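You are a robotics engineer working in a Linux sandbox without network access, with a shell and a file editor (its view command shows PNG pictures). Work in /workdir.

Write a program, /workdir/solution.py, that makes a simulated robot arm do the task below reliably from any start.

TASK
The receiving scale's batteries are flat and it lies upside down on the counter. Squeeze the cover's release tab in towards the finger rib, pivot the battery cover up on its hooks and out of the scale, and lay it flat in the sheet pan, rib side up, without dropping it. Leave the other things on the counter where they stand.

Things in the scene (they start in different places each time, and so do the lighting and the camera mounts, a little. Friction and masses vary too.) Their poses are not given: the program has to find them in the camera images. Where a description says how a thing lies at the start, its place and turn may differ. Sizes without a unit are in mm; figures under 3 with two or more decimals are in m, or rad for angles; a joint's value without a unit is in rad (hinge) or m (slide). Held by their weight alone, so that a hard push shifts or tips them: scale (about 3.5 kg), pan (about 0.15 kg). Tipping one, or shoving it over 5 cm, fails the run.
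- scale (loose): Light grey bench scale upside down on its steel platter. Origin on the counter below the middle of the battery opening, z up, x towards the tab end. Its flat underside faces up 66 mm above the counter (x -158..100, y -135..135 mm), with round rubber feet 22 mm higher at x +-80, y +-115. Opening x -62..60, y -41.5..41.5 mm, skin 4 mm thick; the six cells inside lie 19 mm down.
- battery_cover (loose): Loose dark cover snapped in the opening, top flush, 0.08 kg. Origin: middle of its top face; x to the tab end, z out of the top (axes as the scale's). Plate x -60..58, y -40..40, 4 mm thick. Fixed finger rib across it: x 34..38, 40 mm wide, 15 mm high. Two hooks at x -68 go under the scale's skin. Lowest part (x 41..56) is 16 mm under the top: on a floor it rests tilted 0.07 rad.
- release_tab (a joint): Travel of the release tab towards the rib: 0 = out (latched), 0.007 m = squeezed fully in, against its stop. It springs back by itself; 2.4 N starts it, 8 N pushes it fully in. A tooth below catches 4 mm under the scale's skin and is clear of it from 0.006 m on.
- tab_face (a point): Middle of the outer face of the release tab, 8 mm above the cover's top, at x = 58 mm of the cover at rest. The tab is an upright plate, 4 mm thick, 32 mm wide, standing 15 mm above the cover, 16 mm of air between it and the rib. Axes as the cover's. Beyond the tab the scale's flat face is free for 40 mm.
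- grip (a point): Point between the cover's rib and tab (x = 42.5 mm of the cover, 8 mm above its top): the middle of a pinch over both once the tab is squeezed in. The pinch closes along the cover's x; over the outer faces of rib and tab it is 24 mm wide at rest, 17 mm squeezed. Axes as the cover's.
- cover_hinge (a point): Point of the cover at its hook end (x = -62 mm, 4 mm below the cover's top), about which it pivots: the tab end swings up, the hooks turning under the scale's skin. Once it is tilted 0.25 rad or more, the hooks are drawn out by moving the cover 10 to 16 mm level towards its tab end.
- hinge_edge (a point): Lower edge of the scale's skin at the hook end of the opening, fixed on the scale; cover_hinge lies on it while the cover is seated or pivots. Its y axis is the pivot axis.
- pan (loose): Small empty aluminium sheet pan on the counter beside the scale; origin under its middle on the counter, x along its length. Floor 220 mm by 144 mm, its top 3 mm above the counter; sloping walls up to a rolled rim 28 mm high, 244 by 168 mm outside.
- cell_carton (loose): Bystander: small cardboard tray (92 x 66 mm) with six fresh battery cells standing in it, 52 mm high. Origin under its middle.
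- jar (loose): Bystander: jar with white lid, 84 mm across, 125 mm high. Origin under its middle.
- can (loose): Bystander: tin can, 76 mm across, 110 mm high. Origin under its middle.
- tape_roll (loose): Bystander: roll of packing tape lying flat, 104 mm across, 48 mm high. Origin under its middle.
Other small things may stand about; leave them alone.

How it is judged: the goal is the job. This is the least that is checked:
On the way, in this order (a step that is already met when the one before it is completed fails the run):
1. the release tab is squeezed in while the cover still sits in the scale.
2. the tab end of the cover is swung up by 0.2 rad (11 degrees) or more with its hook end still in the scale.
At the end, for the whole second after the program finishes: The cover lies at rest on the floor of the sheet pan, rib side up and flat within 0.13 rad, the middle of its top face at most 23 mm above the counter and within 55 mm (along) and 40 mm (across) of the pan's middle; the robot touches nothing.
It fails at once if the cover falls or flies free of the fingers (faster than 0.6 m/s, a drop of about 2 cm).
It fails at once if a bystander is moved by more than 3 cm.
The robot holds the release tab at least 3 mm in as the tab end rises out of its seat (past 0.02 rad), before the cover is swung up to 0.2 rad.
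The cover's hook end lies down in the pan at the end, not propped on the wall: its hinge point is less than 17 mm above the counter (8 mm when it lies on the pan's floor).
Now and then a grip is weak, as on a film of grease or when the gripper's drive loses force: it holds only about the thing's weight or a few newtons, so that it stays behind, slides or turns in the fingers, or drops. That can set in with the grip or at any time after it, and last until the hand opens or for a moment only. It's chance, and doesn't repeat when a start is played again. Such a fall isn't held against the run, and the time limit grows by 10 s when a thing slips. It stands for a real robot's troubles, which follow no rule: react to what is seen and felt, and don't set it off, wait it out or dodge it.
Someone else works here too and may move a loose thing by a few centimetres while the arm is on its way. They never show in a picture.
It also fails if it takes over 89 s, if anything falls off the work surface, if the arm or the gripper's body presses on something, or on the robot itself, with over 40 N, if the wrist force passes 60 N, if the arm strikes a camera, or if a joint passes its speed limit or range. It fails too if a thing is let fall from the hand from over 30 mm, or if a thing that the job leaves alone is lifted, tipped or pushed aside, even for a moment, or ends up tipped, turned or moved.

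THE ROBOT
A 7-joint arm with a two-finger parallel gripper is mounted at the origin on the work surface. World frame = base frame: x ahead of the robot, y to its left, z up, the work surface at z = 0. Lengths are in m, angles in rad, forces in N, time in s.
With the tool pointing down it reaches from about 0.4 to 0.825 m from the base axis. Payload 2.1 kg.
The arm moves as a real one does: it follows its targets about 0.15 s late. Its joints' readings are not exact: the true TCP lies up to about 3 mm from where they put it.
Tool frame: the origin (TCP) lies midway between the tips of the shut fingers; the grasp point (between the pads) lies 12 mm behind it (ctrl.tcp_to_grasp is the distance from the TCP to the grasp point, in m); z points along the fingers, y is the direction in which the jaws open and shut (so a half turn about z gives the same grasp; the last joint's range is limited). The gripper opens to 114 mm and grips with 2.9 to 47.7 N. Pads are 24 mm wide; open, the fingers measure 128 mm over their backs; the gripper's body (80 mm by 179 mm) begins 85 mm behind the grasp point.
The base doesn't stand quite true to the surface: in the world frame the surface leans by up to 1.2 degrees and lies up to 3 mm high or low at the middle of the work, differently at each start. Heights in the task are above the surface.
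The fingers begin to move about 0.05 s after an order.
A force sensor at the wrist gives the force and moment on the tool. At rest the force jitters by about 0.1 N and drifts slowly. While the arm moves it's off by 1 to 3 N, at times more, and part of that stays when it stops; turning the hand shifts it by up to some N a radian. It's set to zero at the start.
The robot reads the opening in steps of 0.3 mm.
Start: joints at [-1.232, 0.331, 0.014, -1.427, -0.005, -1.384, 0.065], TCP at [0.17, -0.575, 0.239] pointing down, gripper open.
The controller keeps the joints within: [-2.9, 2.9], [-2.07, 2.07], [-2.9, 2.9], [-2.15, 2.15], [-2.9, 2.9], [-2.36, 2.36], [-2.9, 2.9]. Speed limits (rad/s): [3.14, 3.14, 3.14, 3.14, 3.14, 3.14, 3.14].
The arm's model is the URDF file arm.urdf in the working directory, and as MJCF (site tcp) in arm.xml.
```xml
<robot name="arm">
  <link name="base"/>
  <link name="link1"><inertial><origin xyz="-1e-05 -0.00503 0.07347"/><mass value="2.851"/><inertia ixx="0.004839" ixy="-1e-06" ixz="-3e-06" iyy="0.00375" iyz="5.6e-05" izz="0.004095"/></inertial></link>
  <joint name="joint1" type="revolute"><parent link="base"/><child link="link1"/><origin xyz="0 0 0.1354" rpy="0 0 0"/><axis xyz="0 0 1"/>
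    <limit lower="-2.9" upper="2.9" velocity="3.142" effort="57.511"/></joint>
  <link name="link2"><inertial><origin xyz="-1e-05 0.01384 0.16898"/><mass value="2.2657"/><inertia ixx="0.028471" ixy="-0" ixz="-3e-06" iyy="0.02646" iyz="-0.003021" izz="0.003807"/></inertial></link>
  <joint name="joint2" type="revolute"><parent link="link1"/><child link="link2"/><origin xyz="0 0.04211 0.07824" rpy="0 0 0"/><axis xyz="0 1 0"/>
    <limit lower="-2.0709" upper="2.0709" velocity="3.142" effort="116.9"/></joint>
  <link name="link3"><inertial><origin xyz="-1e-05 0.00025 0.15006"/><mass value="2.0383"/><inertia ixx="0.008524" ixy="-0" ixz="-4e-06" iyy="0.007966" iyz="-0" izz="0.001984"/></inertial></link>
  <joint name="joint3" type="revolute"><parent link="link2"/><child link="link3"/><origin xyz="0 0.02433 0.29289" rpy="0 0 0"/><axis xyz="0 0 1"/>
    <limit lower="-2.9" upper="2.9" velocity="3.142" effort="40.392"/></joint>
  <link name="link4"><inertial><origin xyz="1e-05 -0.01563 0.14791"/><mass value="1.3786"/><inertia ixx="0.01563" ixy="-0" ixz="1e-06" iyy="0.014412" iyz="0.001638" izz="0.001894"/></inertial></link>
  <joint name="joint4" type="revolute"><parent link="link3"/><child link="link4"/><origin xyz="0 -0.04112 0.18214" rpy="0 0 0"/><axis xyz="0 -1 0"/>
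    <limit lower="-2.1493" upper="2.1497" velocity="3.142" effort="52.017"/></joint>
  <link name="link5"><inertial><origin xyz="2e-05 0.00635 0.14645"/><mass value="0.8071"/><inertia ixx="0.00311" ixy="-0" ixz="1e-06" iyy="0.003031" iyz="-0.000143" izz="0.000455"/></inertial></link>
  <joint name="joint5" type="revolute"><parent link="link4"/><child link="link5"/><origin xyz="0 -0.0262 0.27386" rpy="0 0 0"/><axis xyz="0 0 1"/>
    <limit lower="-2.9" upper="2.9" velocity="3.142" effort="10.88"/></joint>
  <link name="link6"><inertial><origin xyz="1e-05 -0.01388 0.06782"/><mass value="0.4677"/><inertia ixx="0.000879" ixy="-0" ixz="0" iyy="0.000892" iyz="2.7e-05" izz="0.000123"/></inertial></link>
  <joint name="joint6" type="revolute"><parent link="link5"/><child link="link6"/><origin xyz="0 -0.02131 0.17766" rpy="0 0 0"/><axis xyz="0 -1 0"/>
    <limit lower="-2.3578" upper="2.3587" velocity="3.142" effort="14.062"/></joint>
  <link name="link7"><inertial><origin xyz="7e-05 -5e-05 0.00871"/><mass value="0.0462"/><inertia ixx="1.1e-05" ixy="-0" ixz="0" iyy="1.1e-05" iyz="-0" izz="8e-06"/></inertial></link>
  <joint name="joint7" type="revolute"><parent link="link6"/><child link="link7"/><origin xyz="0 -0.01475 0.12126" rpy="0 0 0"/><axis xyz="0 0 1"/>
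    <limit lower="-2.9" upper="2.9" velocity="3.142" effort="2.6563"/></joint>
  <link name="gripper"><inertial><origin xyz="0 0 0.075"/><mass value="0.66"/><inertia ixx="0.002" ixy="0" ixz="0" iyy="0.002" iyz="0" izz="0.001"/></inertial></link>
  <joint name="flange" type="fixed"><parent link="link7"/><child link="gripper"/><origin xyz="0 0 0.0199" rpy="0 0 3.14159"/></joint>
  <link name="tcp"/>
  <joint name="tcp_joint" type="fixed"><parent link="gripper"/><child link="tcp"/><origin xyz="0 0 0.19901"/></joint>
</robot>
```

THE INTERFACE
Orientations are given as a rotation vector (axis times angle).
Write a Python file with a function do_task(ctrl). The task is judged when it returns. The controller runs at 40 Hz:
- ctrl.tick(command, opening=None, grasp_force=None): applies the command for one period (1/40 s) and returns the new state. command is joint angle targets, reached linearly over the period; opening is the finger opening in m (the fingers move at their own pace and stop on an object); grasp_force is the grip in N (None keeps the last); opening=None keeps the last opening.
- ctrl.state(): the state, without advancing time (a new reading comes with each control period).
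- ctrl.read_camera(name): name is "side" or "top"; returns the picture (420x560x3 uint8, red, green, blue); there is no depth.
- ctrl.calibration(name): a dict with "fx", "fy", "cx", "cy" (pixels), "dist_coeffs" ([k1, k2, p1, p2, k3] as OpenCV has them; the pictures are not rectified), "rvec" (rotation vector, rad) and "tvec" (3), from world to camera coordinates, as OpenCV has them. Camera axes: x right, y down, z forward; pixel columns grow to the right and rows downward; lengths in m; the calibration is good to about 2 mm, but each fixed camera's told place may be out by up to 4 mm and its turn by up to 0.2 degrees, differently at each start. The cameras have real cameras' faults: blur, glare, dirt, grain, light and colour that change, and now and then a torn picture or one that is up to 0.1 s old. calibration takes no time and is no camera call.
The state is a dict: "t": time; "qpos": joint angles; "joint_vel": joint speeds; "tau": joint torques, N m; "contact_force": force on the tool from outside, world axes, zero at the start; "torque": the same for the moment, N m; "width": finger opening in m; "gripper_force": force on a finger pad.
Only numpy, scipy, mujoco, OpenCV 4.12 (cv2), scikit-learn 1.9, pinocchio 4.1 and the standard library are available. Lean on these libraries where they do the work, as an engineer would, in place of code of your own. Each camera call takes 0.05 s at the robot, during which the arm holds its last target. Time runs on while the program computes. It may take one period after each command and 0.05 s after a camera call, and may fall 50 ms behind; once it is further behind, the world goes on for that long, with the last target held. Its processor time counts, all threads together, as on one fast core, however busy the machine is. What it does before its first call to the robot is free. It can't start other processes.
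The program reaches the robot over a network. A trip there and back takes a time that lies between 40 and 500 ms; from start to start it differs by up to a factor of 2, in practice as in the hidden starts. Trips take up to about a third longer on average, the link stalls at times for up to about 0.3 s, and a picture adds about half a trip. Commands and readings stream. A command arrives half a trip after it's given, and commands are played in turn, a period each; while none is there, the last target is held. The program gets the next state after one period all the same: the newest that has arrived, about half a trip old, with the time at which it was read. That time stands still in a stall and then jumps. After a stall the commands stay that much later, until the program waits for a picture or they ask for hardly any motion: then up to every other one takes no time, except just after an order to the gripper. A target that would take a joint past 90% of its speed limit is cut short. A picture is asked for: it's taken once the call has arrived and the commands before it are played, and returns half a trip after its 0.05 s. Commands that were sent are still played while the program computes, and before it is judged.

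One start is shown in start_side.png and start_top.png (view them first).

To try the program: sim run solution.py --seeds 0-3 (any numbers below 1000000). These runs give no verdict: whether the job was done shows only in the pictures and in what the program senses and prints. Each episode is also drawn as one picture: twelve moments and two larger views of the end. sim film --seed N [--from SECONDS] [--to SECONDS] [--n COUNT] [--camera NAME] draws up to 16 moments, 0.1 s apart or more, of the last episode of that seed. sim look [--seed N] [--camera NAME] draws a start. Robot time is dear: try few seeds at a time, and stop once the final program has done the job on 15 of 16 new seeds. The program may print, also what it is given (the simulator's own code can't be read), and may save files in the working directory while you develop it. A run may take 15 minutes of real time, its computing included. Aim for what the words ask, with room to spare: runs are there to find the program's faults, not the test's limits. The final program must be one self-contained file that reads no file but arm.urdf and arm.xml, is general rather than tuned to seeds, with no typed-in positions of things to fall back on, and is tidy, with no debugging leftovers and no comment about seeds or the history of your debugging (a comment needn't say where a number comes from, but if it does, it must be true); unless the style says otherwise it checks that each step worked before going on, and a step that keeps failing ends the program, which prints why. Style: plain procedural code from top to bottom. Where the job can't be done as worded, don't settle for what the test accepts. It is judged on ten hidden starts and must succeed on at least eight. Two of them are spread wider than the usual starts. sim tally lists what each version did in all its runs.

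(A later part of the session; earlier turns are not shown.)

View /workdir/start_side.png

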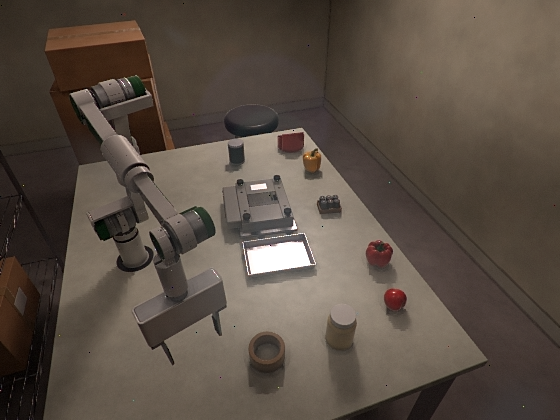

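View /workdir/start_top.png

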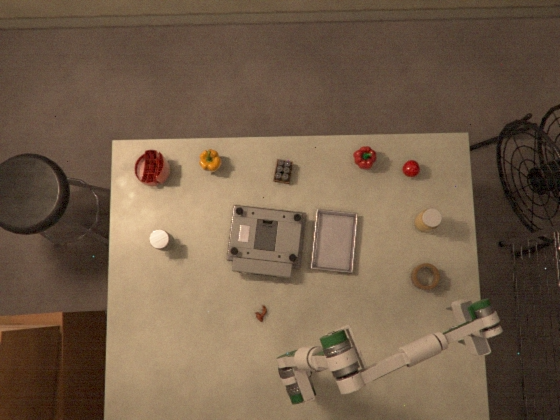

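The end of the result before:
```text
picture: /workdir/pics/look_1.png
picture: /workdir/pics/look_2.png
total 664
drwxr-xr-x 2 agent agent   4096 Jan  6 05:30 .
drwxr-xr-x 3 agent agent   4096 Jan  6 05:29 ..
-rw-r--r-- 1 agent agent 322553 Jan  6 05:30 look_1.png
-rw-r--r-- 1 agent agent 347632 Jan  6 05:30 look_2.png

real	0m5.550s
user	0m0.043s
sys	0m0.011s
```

```bash
cd /workdir; for s in 1 2 3 4 5 6 7 8 9 10 11 12; do sim look --seed $s --camera top >/dev/null; cp pics/look_$s.png /tmp/lt$s.png; done; python -c "
import cv2,numpy as np
I=[cv2.imread(f'/tmp/lt{s}.png') for s in range(1,13)];print(I[0].shape)
cv2.imwrite('/tmp/m.png',np.vstack([np.hstack(I[i:i+3]) for i in range(0,12,3)]))"
```

View /tmp/m.png

```text
(420, 560, 3)
```

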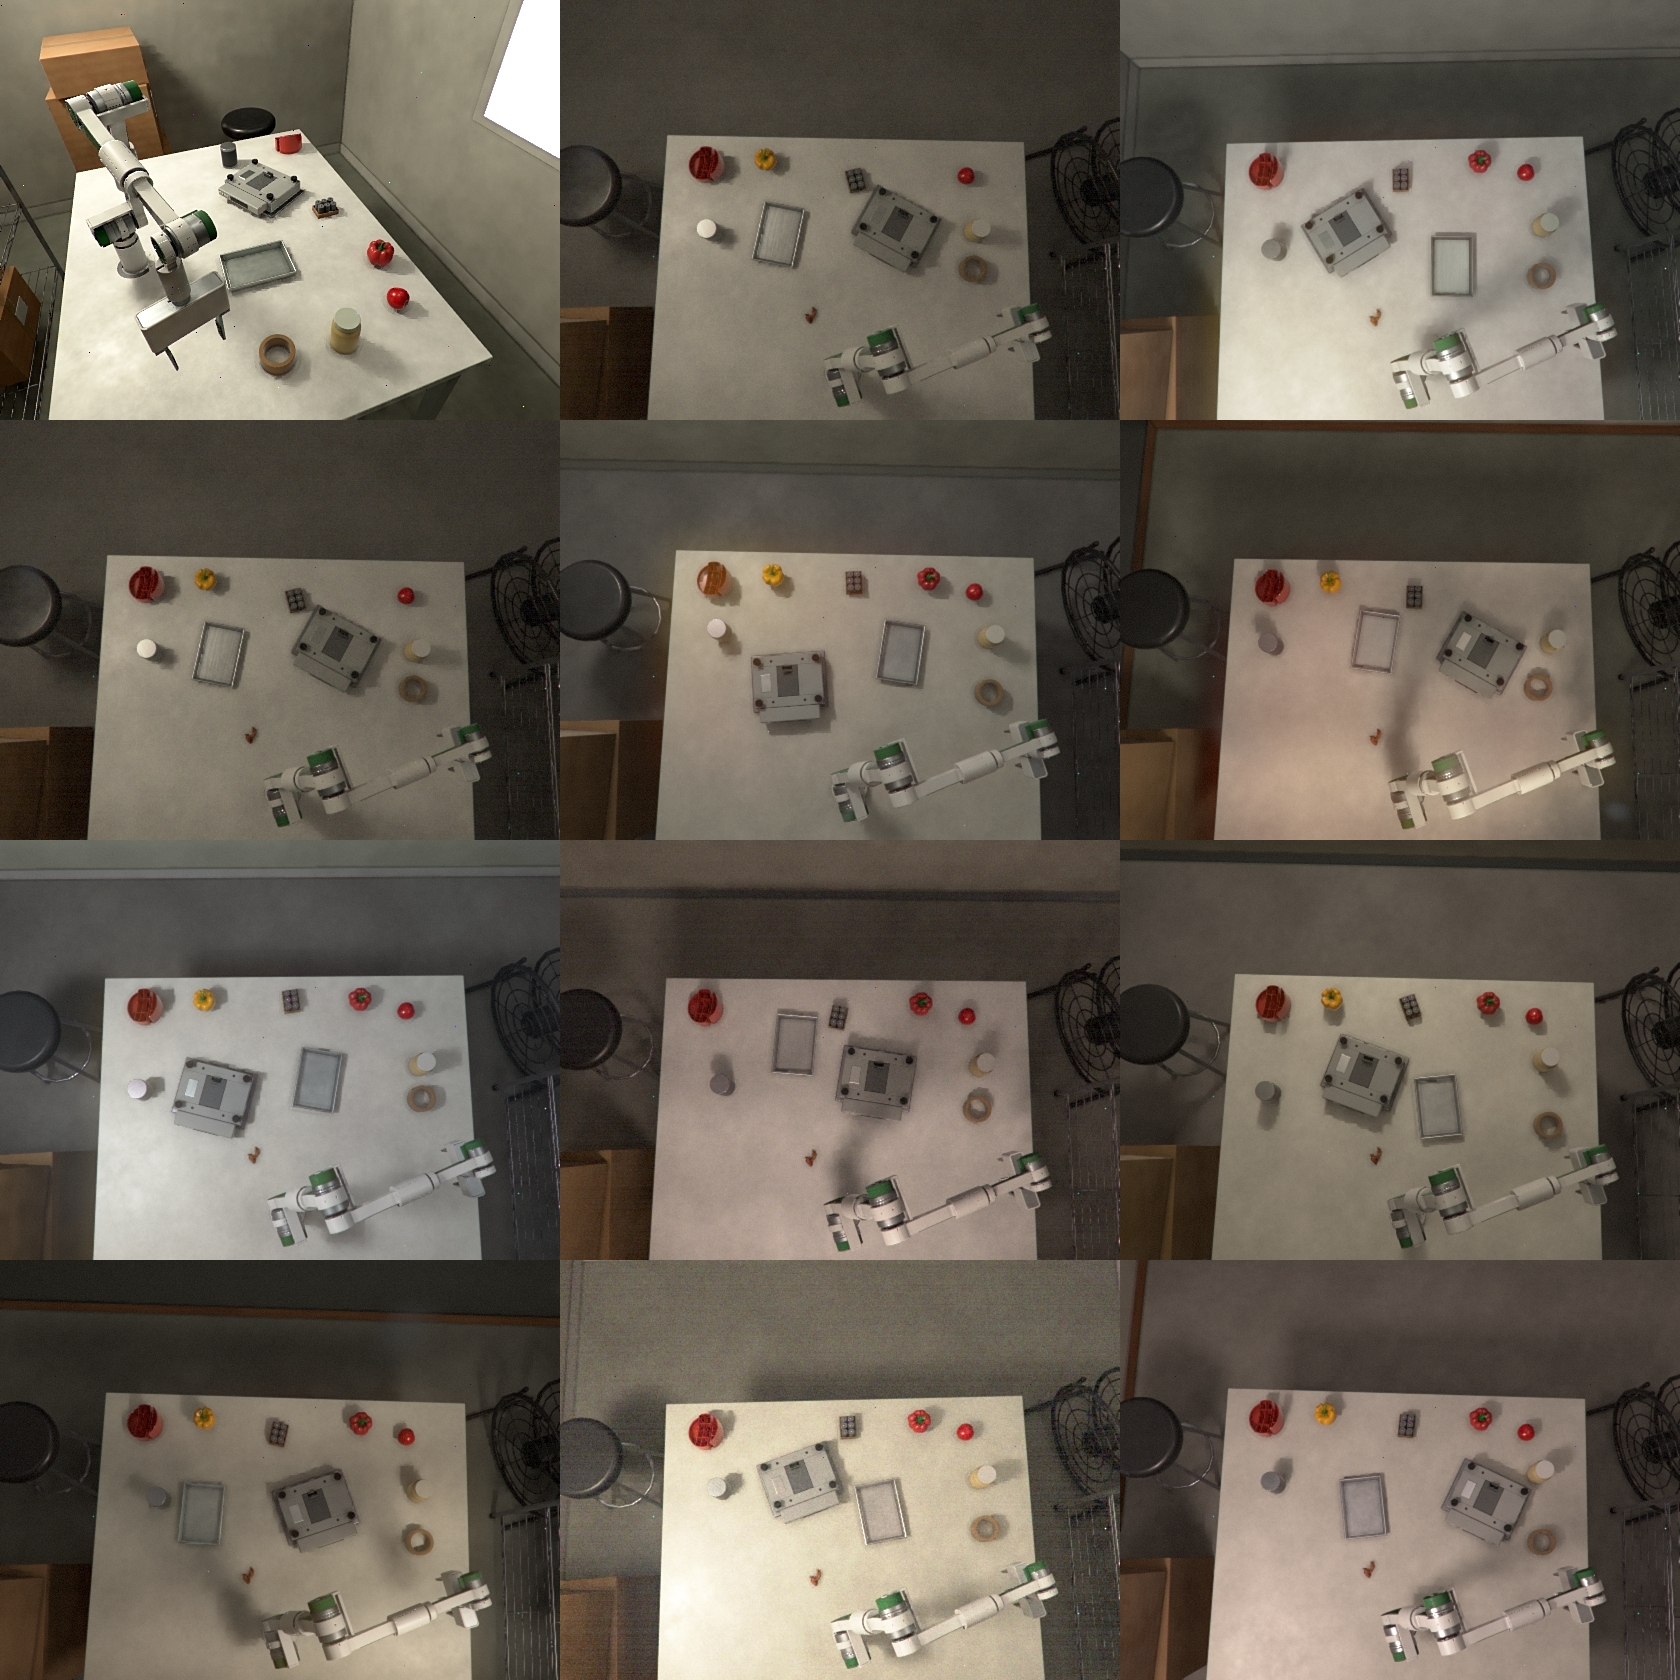

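```bash
cd /workdir; mkdir -p dev data; cat > dev/grab.py <<'E'
import numpy as np, pickle, time, os
def do_task(ctrl):
    s=ctrl.state(); q=np.array(s['qpos']); d={'s0':s}
    d['cal']={n:ctrl.calibration(n) for n in('top','side')}
    d['img']={'top':[],'side':[]}
    ts=[]
    for k in range(3):
        for n in('top','side'):
            d['img'][n].append(ctrl.read_camera(n)); ts.append(ctrl.state()['t'])
    print(np.round(ts,3), ctrl.tcp_to_grasp)
    n=len(os.listdir('data'))
    pickle.dump(d,open(f'data/g_{time.time_ns()}.pkl','wb'))
    print(s); print(d['cal'])
E
time sim run dev/grab.py --seeds 0-1; ls data pics
```

```text
seed 0: ran (3.18 s)
  peaks (forces smoothed over 0.04 s; joint_speed as a share of its limit): {'wrist_N': 0.1, 'joint_speed': 0.0}
  printed:
    [0.233 0.542 0.858 1.167 1.483 1.8  ] 0.0115
    {'t': 0.0, 'qpos': array([-1.23061768,  0.33059927,  0.01733065, -1.42729822, -0.00452149,
           -1.38359821,  0.06658139]), 'joint_vel': array([-0.00468887, -0.00066693, -0.00100405,  0.00091563,  0.00320872,
            0.00230531,  0.00141178]), 'tau': array([-1.03878936e-01, -2.36195783e+01, -8.18768734e-01,  1.25501408e+01,
           -6.22516552e-01, -2.64113431e-01,  1.62452082e-02]), 'contact_force': array([0., 0., 0.]), 'torque': array([-0.00209404, -0.0013545 , -0.00314977]), 'gripper_force': 0.0, 'width': 0.11339999999999999}
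    {'top': {'fx': 533.1666666666667, 'fy': 533.1666666666667, 'cx': 286.26666666666665, 'cy': 221.39999999999998, 'dist_coeffs': array([-0.0038,  0.    ,  0.    ,  0.    ,  0.    ]), 'rvec': array([ 2.1282175 , -2.14261989,  0.15588595]), 'tvec': array([-2.02850665e-03,  5.91154060e-01,  2.06576967e+00])}, 'side': {'fx': 378.0991666666667, 'fy': 377.6208333333334, 'cx': 283.57166666666666, 'cy': 209.75083333333333, 'dist_coeffs': array([-0.0562 ,  0.06441,  0.0006 ,  0.00081, -0.02084]), 'rvec': array([ 2.22048733, -0.36742916,  0.18188999]), 'tvec': array([-0.55971099,  0.17268303,  1.38017373])}}
seed 1: ran (3.83 s)
  peaks (forces smoothed over 0.04 s; joint_speed as a share of its limit): {'wrist_N': 0.39, 'joint_speed': 0.01}
  printed:
    [0.3   0.717 1.133 1.558 1.975 2.4  ] 0.0115
    {'t': 0.0, 'qpos': array([-1.23332350e+00,  3.30600391e-01,  1.70592542e-02, -1.43149060e+00,
           -1.48459082e-04, -1.38237230e+00,  6.46542768e-02]), 'joint_vel': array([-0.0089376 , -0.00056587,  0.00021383,  0.00031892, -0.01004602,
           -0.00042159, -0.000164  ]), 'tau': array([  0.56041332, -23.73323997,  -0.44093927,  10.10238512,
            -0.341841  ,  -0.22876983,   0.03485752]), 'contact_force': array([0., 0., 0.]), 'torque': array([ 0.00310822, -0.00711147,  0.002104  ]), 'gripper_force': 0.0, 'width': 0.11339999999999999}
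    {'top': {'fx': 533.1666666666667, 'fy': 533.1666666666667, 'cx': 286.26666666666665, 'cy': 221.39999999999998, 'dist_coeffs': array([-0.0038,  0.    ,  0.    ,  0.    ,  0.    ]), 'rvec': array([ 2.12394651, -2.16752312,  0.15297823]), 'tvec': array([0.02178243, 0.58927893, 2.09460604])}, 'side': {'fx': 378.0991666666667, 'fy': 377.6208333333334, 'cx': 283.57166666666666, 'cy': 209.75083333333333, 'dist_coeffs': array([-0.0562 ,  0.06441,  0.0006 ,  0.00081, -0.02084]), 'rvec': array([ 2.23605119, -0.41777153,  0.14463042]), 'tvec': array([-0.54600985,  0.20449547,  1.38525343])}}
2 run
data:
g_1799213525019721253.pkl
g_1799213525647328865.pkl

pics:
look_1.png
look_10.png
look_11.png
look_12.png
look_13.png
look_14.png
look_2.png
look_3.png
look_4.png
look_5.png
look_6.png
look_7.png
look_8.png
look_9.png

real	0m9.959s
user	0m0.036s
sys	0m0.009s
```

```bash
cd /workdir; sed -i '/print(s); print/d' dev/grab.py; sed -i 's/range(3)/range(2)/' dev/grab.py; for s in $(seq 2 21); do sim run dev/grab.py --seeds $s | grep '\['; done; i=0; for f in $(ls data/g_*|sort); do mv $f data/s$i.pkl; i=$((i+1)); done; python -c "
import cv2,numpy as np,pickle
D=[pickle.load(open(f'data/s{i}.pkl','rb')) for i in range(22)]
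for n in('top','side'):
  c=D[0]['cal'][n];R=cv2.Rodrigues(c['rvec'])[0];print(-R.T@c['tvec'])
I=[cv2.resize(d['img']['side'][0][130:320,170:380,::-1],None,fx=2,fy=2,interpolation=cv2.INTER_CUBIC) for d in D[:20]]
cv2.imwrite('/tmp/m.png',np.vstack([np.hstack(I[i:i+4]) for i in range(0,20,4)]))
I=[cv2.resize(d['img']['top'][0][150:320,160:420,::-1],None,fx=1.8,fy=1.8,interpolation=cv2.INTER_CUBIC) for d in D[:20]]
cv2.imwrite('/tmp/m2.png',np.vstack([np.hstack(I[i:i+4]) for i in range(0,20,4)]))"
```

View /tmp/m.png

View /tmp/m2.png

```text
    [0.25  0.583 0.925 1.258] 0.0115
    [0.233 0.542 0.858 1.175] 0.0115
    [0.183 0.442 0.692 0.942] 0.0115
    [0.25  0.592 0.933 1.275] 0.0115
    [0.208 0.483 0.758 1.042] 0.0115
    [0.308 0.733 1.167 1.6  ] 0.0115
    [0.308 0.742 1.167 1.6  ] 0.0115
    [0.267 0.642 1.017 1.4  ] 0.0115
    [0.183 0.425 0.675 0.917] 0.0115
    [0.183 0.442 0.7   0.95 ] 0.0115
    [0.3   0.725 1.15  1.575] 0.0115
    [0.183 0.433 0.692 0.942] 0.0115
    [0.225 0.533 0.842 1.142] 0.0115
    [0.242 0.583 0.933 1.275] 0.0115
    [0.25  0.592 0.925 1.267] 0.0115
    [0.283 0.667 1.058 1.442] 0.0115
    [0.2   0.467 0.733 1.008] 0.0115
    [0.275 0.667 1.05  1.433] 0.0115
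    [0.192 0.442 0.7   0.958] 0.0115
    [0.192 0.467 0.742 1.008] 0.0115
[0.28274403 0.00923229 2.15756093]
[ 0.22781729 -1.07190909  1.02858271]
```

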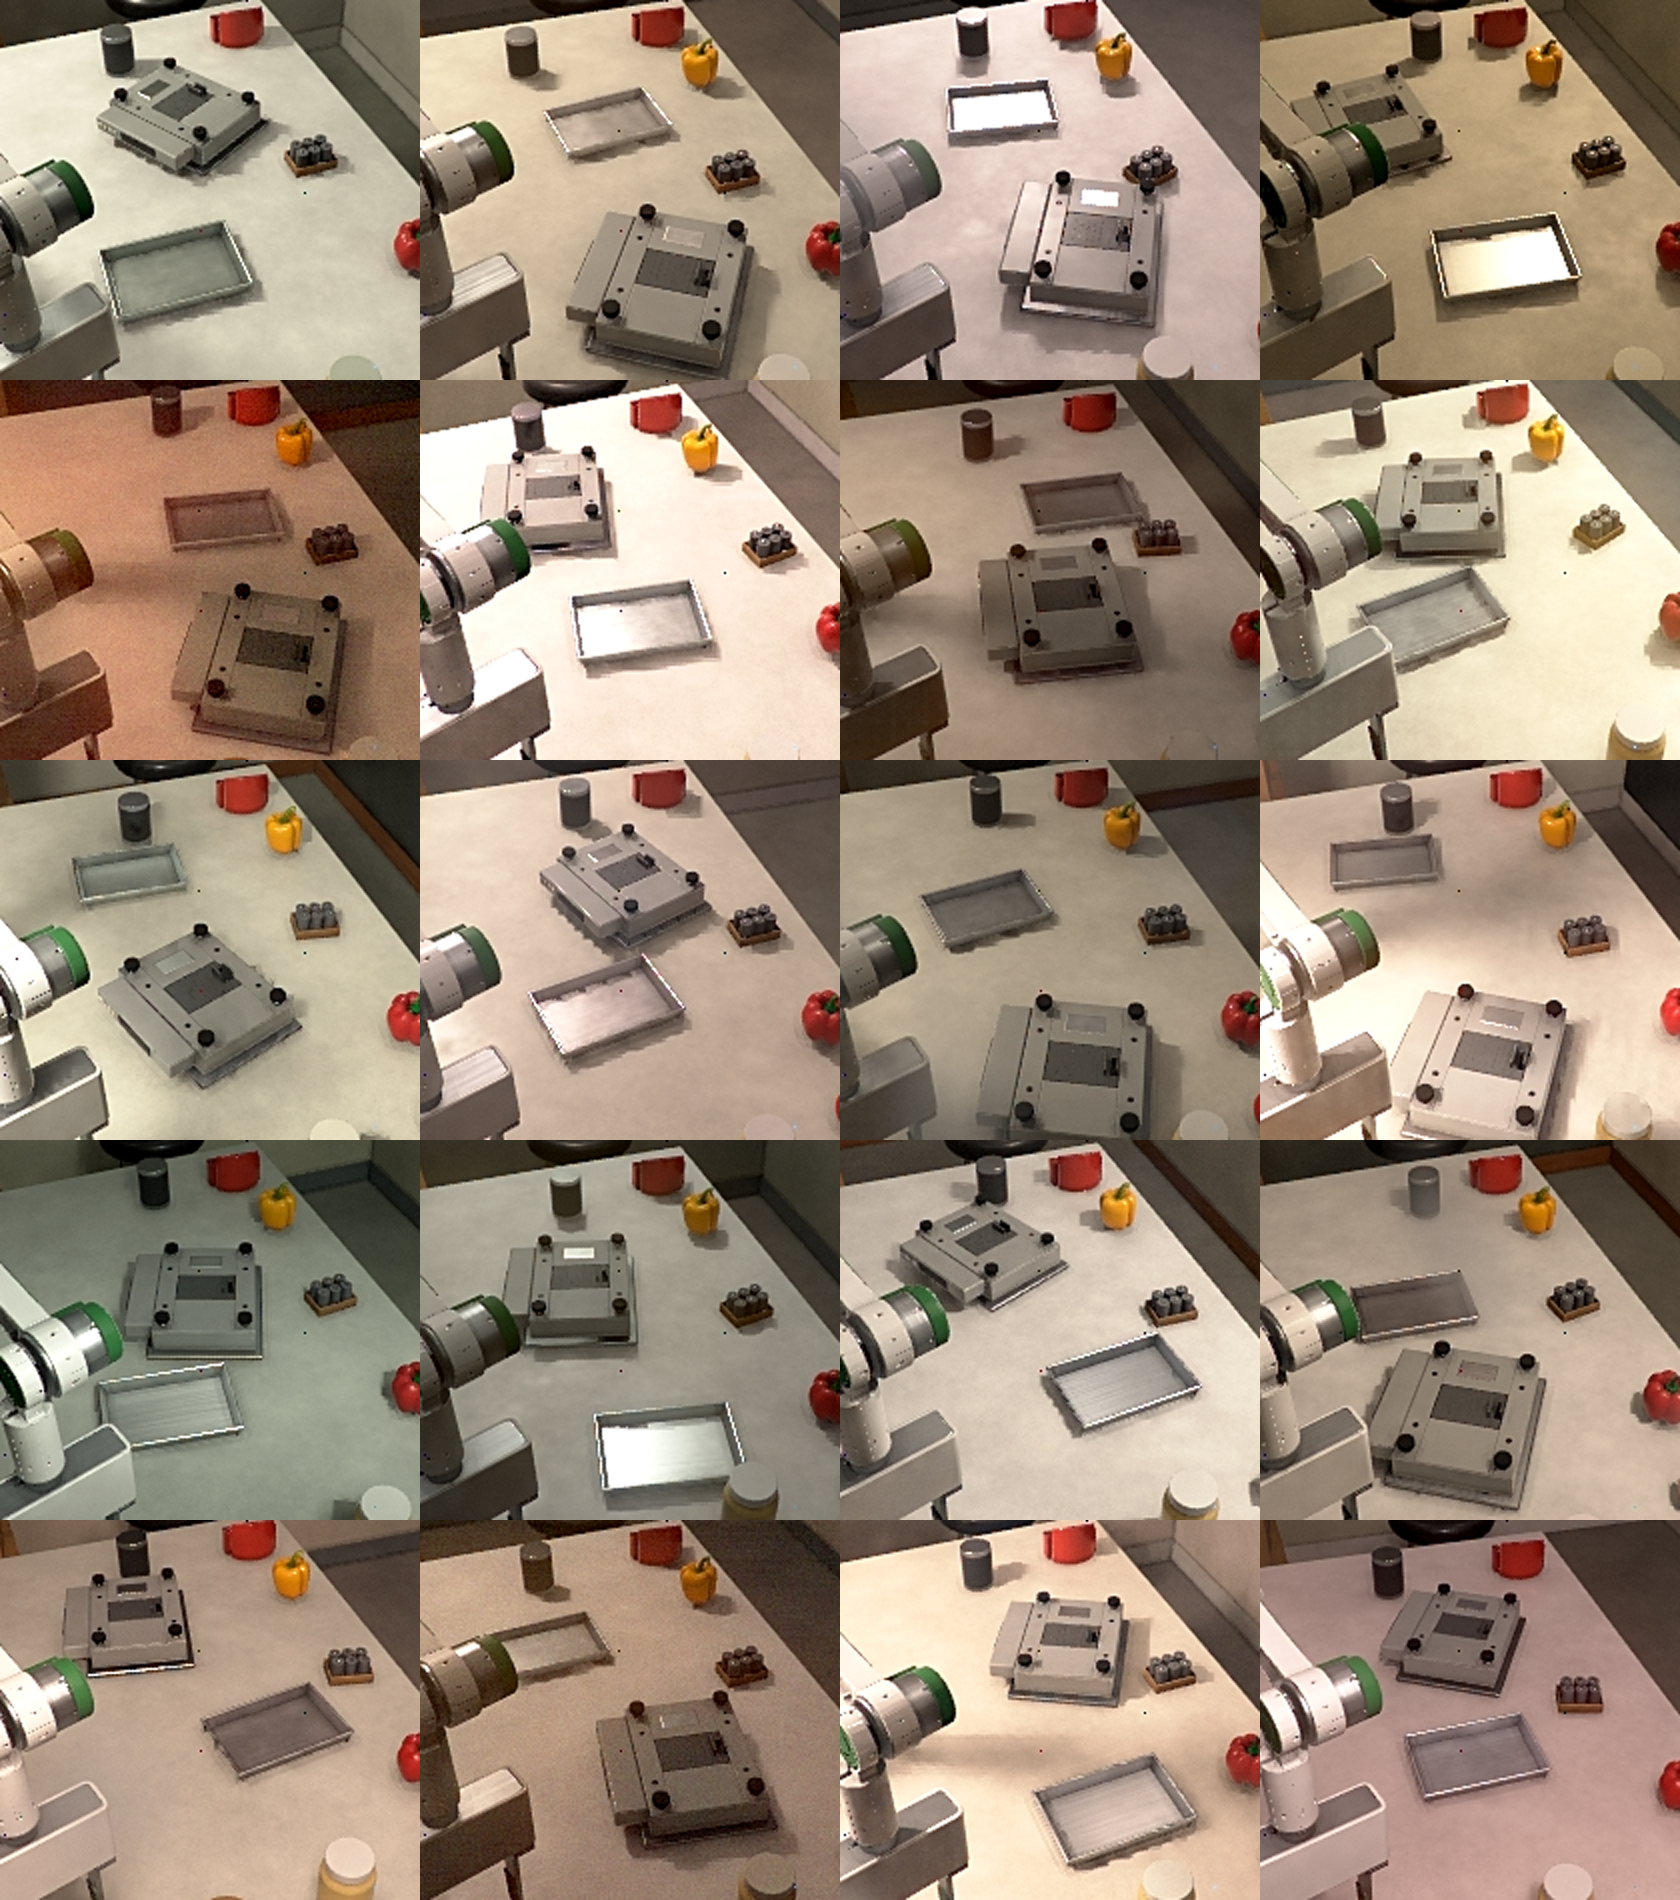

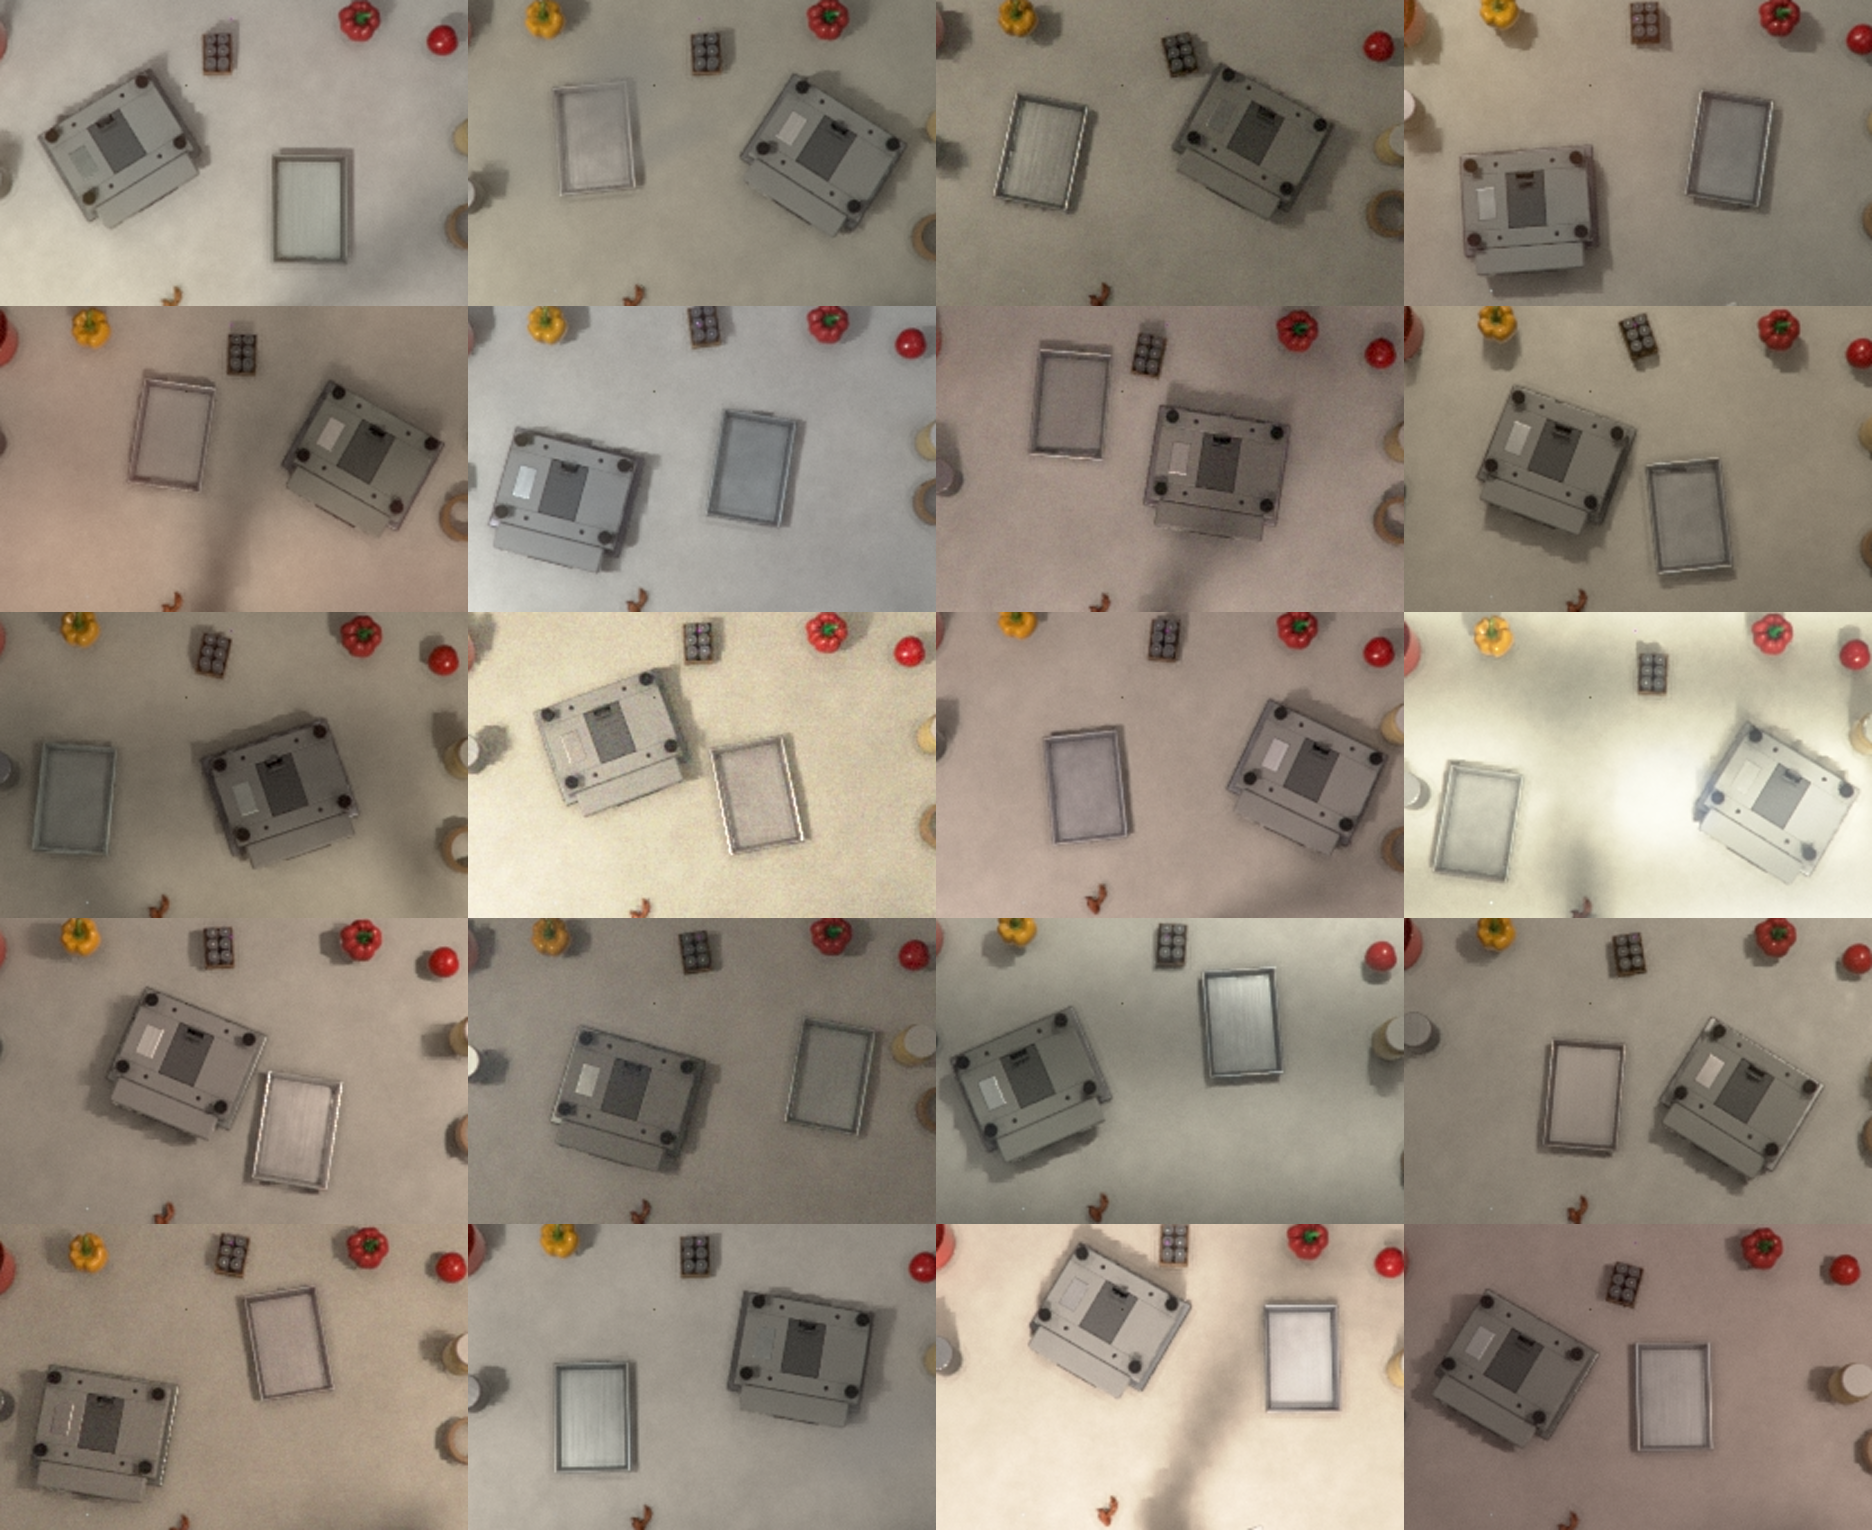

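```bash
cd /workdir; cat > dev/vis.py <<'E'
import cv2, numpy as np
from scipy.ndimage import map_coordinates
from scipy.optimize import minimize
cv2.setNumThreads(1)
def rz(a): c,s=np.cos(a),np.sin(a); return np.array([[c,-s,0],[s,c,0],[0,0,1.]])
def make_camera(c):
    return dict(K=np.array([[c['fx'],0,c['cx']],[0,c['fy'],c['cy']],[0,0,1.]]),dist=np.array(c['dist_coeffs'],float),R=cv2.Rodrigues(np.array(c['rvec'],float))[0],t=np.array(c['tvec'],float))
def project(cam,p):
    return cv2.projectPoints(np.atleast_2d(p)@cam['R'].T+cam['t'],np.zeros(3),np.zeros(3),cam['K'],cam['dist'])[0][:,0]
def plan_view(cam,img,corner,yaw,size,step):
    A=cam['R']@rz(yaw)
    H=np.column_stack([A[:,0]*step,A[:,1]*step,cam['R']@corner+cam['t']])
    mx,my=cv2.initUndistortRectifyMap(cam['K'],cam['dist'],np.linalg.inv(H),np.eye(3),size,cv2.CV_32FC1)
    return cv2.remap(img,mx,my,cv2.INTER_LINEAR,borderMode=cv2.BORDER_REPLICATE)
def rect(x0,x1,y0,y1,z,gap=.008):
    out=[]
    for x in np.arange(x0+gap/2,x1,gap): out+=[(x,y0,z,0,-1),(x,y1,z,0,1)]
    for y in np.arange(y0+gap/2,y1,gap): out+=[(x0,y,z,-1,0),(x1,y,z,1,0)]
    return np.array(out)
def ring(x,y,z,r,n=12):
    a=np.arange(n)*2*np.pi/n
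    return np.column_stack([x+r*np.cos(a),y+r*np.sin(a),np.full(n,z),np.cos(a),np.sin(a)])
SCALE=np.vstack([rect(-.061,.059,-.041,.041,0)]+[ring(x,y,.016,.014) for x in(-.08,.08) for y in(-.115,.115)])
PAN=rect(-.119,.119,-.081,.081,0)
STEP=.004
def search(cam,img,model,signed,centre,half,yaws):
    size=tuple(int(2*h/STEP)+81 for h in half)
    corner=np.array(centre)-STEP*np.array([size[0]//2,size[1]//2,0])
    v=plan_view(cam,img,corner,0,size,STEP)
    g=cv2.Sobel(v,-1,1,0,scale=1/8)+1j*cv2.Sobel(v,-1,0,1,scale=1/8)
    g=g/np.sqrt(abs(g)**2+.03**2)
    if not signed: g=g*g
    f=[cv2.GaussianBlur(np.float32(c),(0,0),.8) for c in(g.real,g.imag)]
    best=(-9,)
    for yaw in yaws:
        p=np.rint((model[:,:3]@rz(yaw).T)[:,:2]/STEP).astype(int)+40
        n=((model[:,3]+1j*model[:,4])*np.exp(1j*yaw))**(1 if signed else 2)
        k=np.zeros((81,81),complex); np.add.at(k,(p[:,1],p[:,0]),n/len(n))
        s=sum(cv2.matchTemplate(a,np.float32(b),cv2.TM_CCORR) for a,b in zip(f,(k.real,k.imag)))
        _,m,_,(i,j)=cv2.minMaxLoc(s)
        if m>best[0]: best=(m,np.r_[corner+STEP*np.array([i+40,j+40,0]),yaw])
    return best
def score(cam,img,model,signed,pose):
    R=rz(pose[3]); p=model[:,:3]@R.T+pose[:3]; n=model[:,3:]@R[:,:2].T*.003
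    uv=project(cam,np.vstack([p+n,p-n])); a,b=map_coordinates(img,uv.T[::-1],order=1,mode='nearest').reshape(2,-1)
    d=a-b
    return np.mean(np.tanh(d/.4) if signed else np.tanh(abs(d)/.15))
def refine(cam,img,model,signed,pose):
    full=lambda v:pose+np.array([v[0],v[1],0,v[2]*10])
    r=minimize(lambda v:-score(cam,img,model,signed,full(v)),np.zeros(3),method='Nelder-Mead',options=dict(initial_simplex=np.vstack([np.zeros(3),np.eye(3)*.004]),xatol=1e-4,fatol=1e-3))
    return -r.fun,full(r.x)
def prep(imgs): return cv2.GaussianBlur(np.log(np.mean(imgs,axis=(0,3),dtype=np.float32)+10),(0,0),.5)
if __name__=='__main__':
    import pickle,time
    acc={}
    for i in range(22):
        d=pickle.load(open(f'data/s{i}.pkl','rb')); t0=time.process_time()
        C={n:make_camera(d['cal'][n]) for n in d['cal']}; I={n:prep(d['img'][n]) for n in C}
        s,p=search(C['top'],I['top'],SCALE,1,(.6,0,.066),(.3,.5),np.arange(-1.57,1.57,.06))
        s1,p1=refine(C['top'],I['top'],SCALE,1,p)
        _,p2=search(C['side'],I['side'],SCALE,1,p1[:3],(.02,.02),[p1[3]])
        s2,p2=refine(C['side'],I['side'],SCALE,1,p2)
        sp,pp=search(C['top'],I['top'],PAN,0,(.6,0,.026),(.3,.5),np.arange(-1.57,1.57,.06))
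        sq,pq=search(C['side'],I['side'],PAN,0,pp[:3],(.03,.03),pp[3]+np.arange(-.1,.1,.02))
        print(i,np.round([s,s1,s2],2),p1.round(3),((p2-p1)*1e3).round(1),round(sp,2),round(sq,2),pp.round(3),((pq-pp)*1e3).round(0),round(time.process_time()-t0,2))
        for k,n,q in(('st','top',p1),('ss','side',p2),('pt','top',pp),('ps','side',pq)):
            acc.setdefault(k,[]).append(plan_view(C[n],I[n],q[:3]-rz(q[3])@[.2,.2,0],q[3],(800,800),.0005))
    o=[cv2.normalize(np.mean(v,0),None,0,255,cv2.NORM_MINMAX) for v in acc.values()]
    cv2.imwrite('/tmp/m.png',np.vstack([np.hstack(o[:2]),np.hstack(o[2:])]))
E
python dev/vis.py
```

View /tmp/m.png

```text
0 [0.9  0.74 0.73] [0.566 0.255 0.066 0.536] [  3.  -17.3   0.  -13.1] 0.75 0.73 [ 0.408 -0.164  0.026 -0.01 ] [  8. -16.   0. -40.] 0.3
1 [0.84 0.77 0.81] [ 0.546 -0.289  0.066 -0.581] [-5.3 -4.7  0.  -5. ] 0.56 0.63 [0.576 0.2   0.026 0.11 ] [ -8.  24.   0. -20.] 0.29
2 [0.89 0.81 0.7 ] [ 0.588 -0.208  0.066 -0.488] [-4.7  0.4  0.  -0.3] 0.7 0.8 [ 0.548  0.264  0.026 -0.19 ] [-8.  8.  0.  0.] 0.29
3 [0.86 0.74 0.58] [0.408 0.245 0.066 0.098] [ 0.2 -9.3  0.  -3.9] 0.72 0.8 [ 0.516 -0.22   0.026 -0.13 ] [16. 16.  0. 20.] 0.29
4 [0.87 0.77 0.87] [ 0.559 -0.293  0.066 -0.504] [ 2.8  4.5  0.  -3.9] 0.63 0.7 [ 0.616  0.144  0.026 -0.13 ] [-20.   0.   0. -20.] 0.35
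5 [0.83 0.65 0.65] [ 0.464  0.286  0.066 -0.26 ] [-0.   7.3  0.  19.7] 0.75 0.74 [ 0.508 -0.124  0.026 -0.19 ] [ 0. -4.  0.  0.] 0.25
6 [0.87 0.79 0.83] [ 0.536 -0.131  0.066 -0.148] [ 3.5  8.6  0.  -4.1] 0.76 0.71 [ 0.672  0.2    0.026 -0.07 ] [  0.  12.   0. -20.] 0.22
7 [0.87 0.78 0.67] [ 0.548  0.184  0.066 -0.328] [-3.7  8.1  0.   0.3] 0.76 0.65 [ 0.416 -0.112  0.026  0.11 ] [ 0.  0.  0. 40.] 0.28
8 [0.89 0.79 0.82] [ 0.495 -0.13   0.066  0.343] [-1.8 -5.3  0.   5.2] 0.59 0.56 [ 0.452  0.328  0.026 -0.07 ] [ -8. -20.   0.   0.] 0.25
9 [0.88 0.77 0.65] [0.622 0.19  0.066 0.33 ] [-10.2  -0.1   0.   -4.8] 0.76 0.75 [ 0.476 -0.136  0.026  0.17 ] [-16.   4.   0. -20.] 0.24
10 [0.87 0.78 0.8 ] [ 0.513 -0.334  0.066 -0.423] [ 0.2  3.6  0.  -4.6] 0.71 0.56 [0.468 0.148 0.026 0.11 ] [ -8. -16.   0.  20.] 0.23
11 [0.84 0.54 0.8 ] [ 0.46  -0.309  0.066 -0.564] [6.9 1.  0.  0.9] 0.65 0.69 [ 0.404  0.36   0.026 -0.13 ] [  4.  -8.   0. -20.] 0.32
12 [0.88 0.8  0.83] [ 0.571  0.09   0.066 -0.387] [-8.6  0.3  0.  12.7] 0.69 0.59 [ 0.396 -0.152  0.026 -0.19 ] [ 0. -8.  0. 60.] 0.3
13 [0.85 0.65 0.66] [ 0.495  0.158  0.066 -0.284] [-7.1  2.5  0.  -4.8] 0.71 0.72 [ 0.52  -0.296  0.026 -0.19 ] [-4.  0.  0.  0.] 0.25
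14 [0.85 0.73 0.67] [0.496 0.293 0.066 0.435] [ -0.7 -12.2   0.   17.4] 0.76 0.79 [ 0.612 -0.168  0.026  0.11 ] [ 24. -20.   0. -20.] 0.26
15 [0.9  0.75 0.87] [ 0.478 -0.227  0.066 -0.547] [ -1.2 -11.8   0.   -4.1] 0.74 0.69 [ 0.456  0.14   0.026 -0.07 ] [ 16. -24.   0.  20.] 0.26
16 [0.87 0.79 0.79] [ 0.45   0.29   0.066 -0.183] [0.5 3.8 0.  9.5] 0.75 0.71 [ 0.62  -0.108  0.026  0.11 ] [  8. -12.   0.  40.] 0.25
17 [0.85 0.8  0.77] [ 0.59  -0.211  0.066 -0.159] [ 4.3 -8.7  0.   4.6] 0.77 0.63 [0.432 0.248 0.026 0.05 ] [4. 0. 0. 0.] 0.26
18 [0.88 0.77 0.71] [ 0.655  0.143  0.066 -0.5  ] [ 1.9  9.4  0.  13.3] 0.75 0.68 [ 0.568 -0.288  0.026  0.05 ] [0. 0. 0. 0.] 0.24
19 [0.87 0.76 0.77] [ 0.579  0.255  0.066 -0.523] [-0.4 -1.   0.   5. ] 0.66 0.68 [ 0.492 -0.084  0.026 -0.07 ] [  4. -24.   0.  80.] 0.31
20 [0.86 0.78 0.8 ] [0.556 0.23  0.066 0.032] [ 0.4 -3.9  0.  -1.9] 0.66 0.59 [ 0.432 -0.16   0.026  0.17 ] [ -4. -16.   0.  40.] 0.22
21 [0.89 0.8  0.74] [ 0.571 -0.236  0.066 -0.492] [ -7.5  -7.5   0.  -11.9] 0.72 0.75 [ 0.46   0.296  0.026 -0.13 ] [ -8.   8.   0. -60.] 0.2
[ WARN:0@7.628] global loadsave.cpp:1063 imwrite_ Unsupported depth image for selected encoder is fallbacked to CV_8U.
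```

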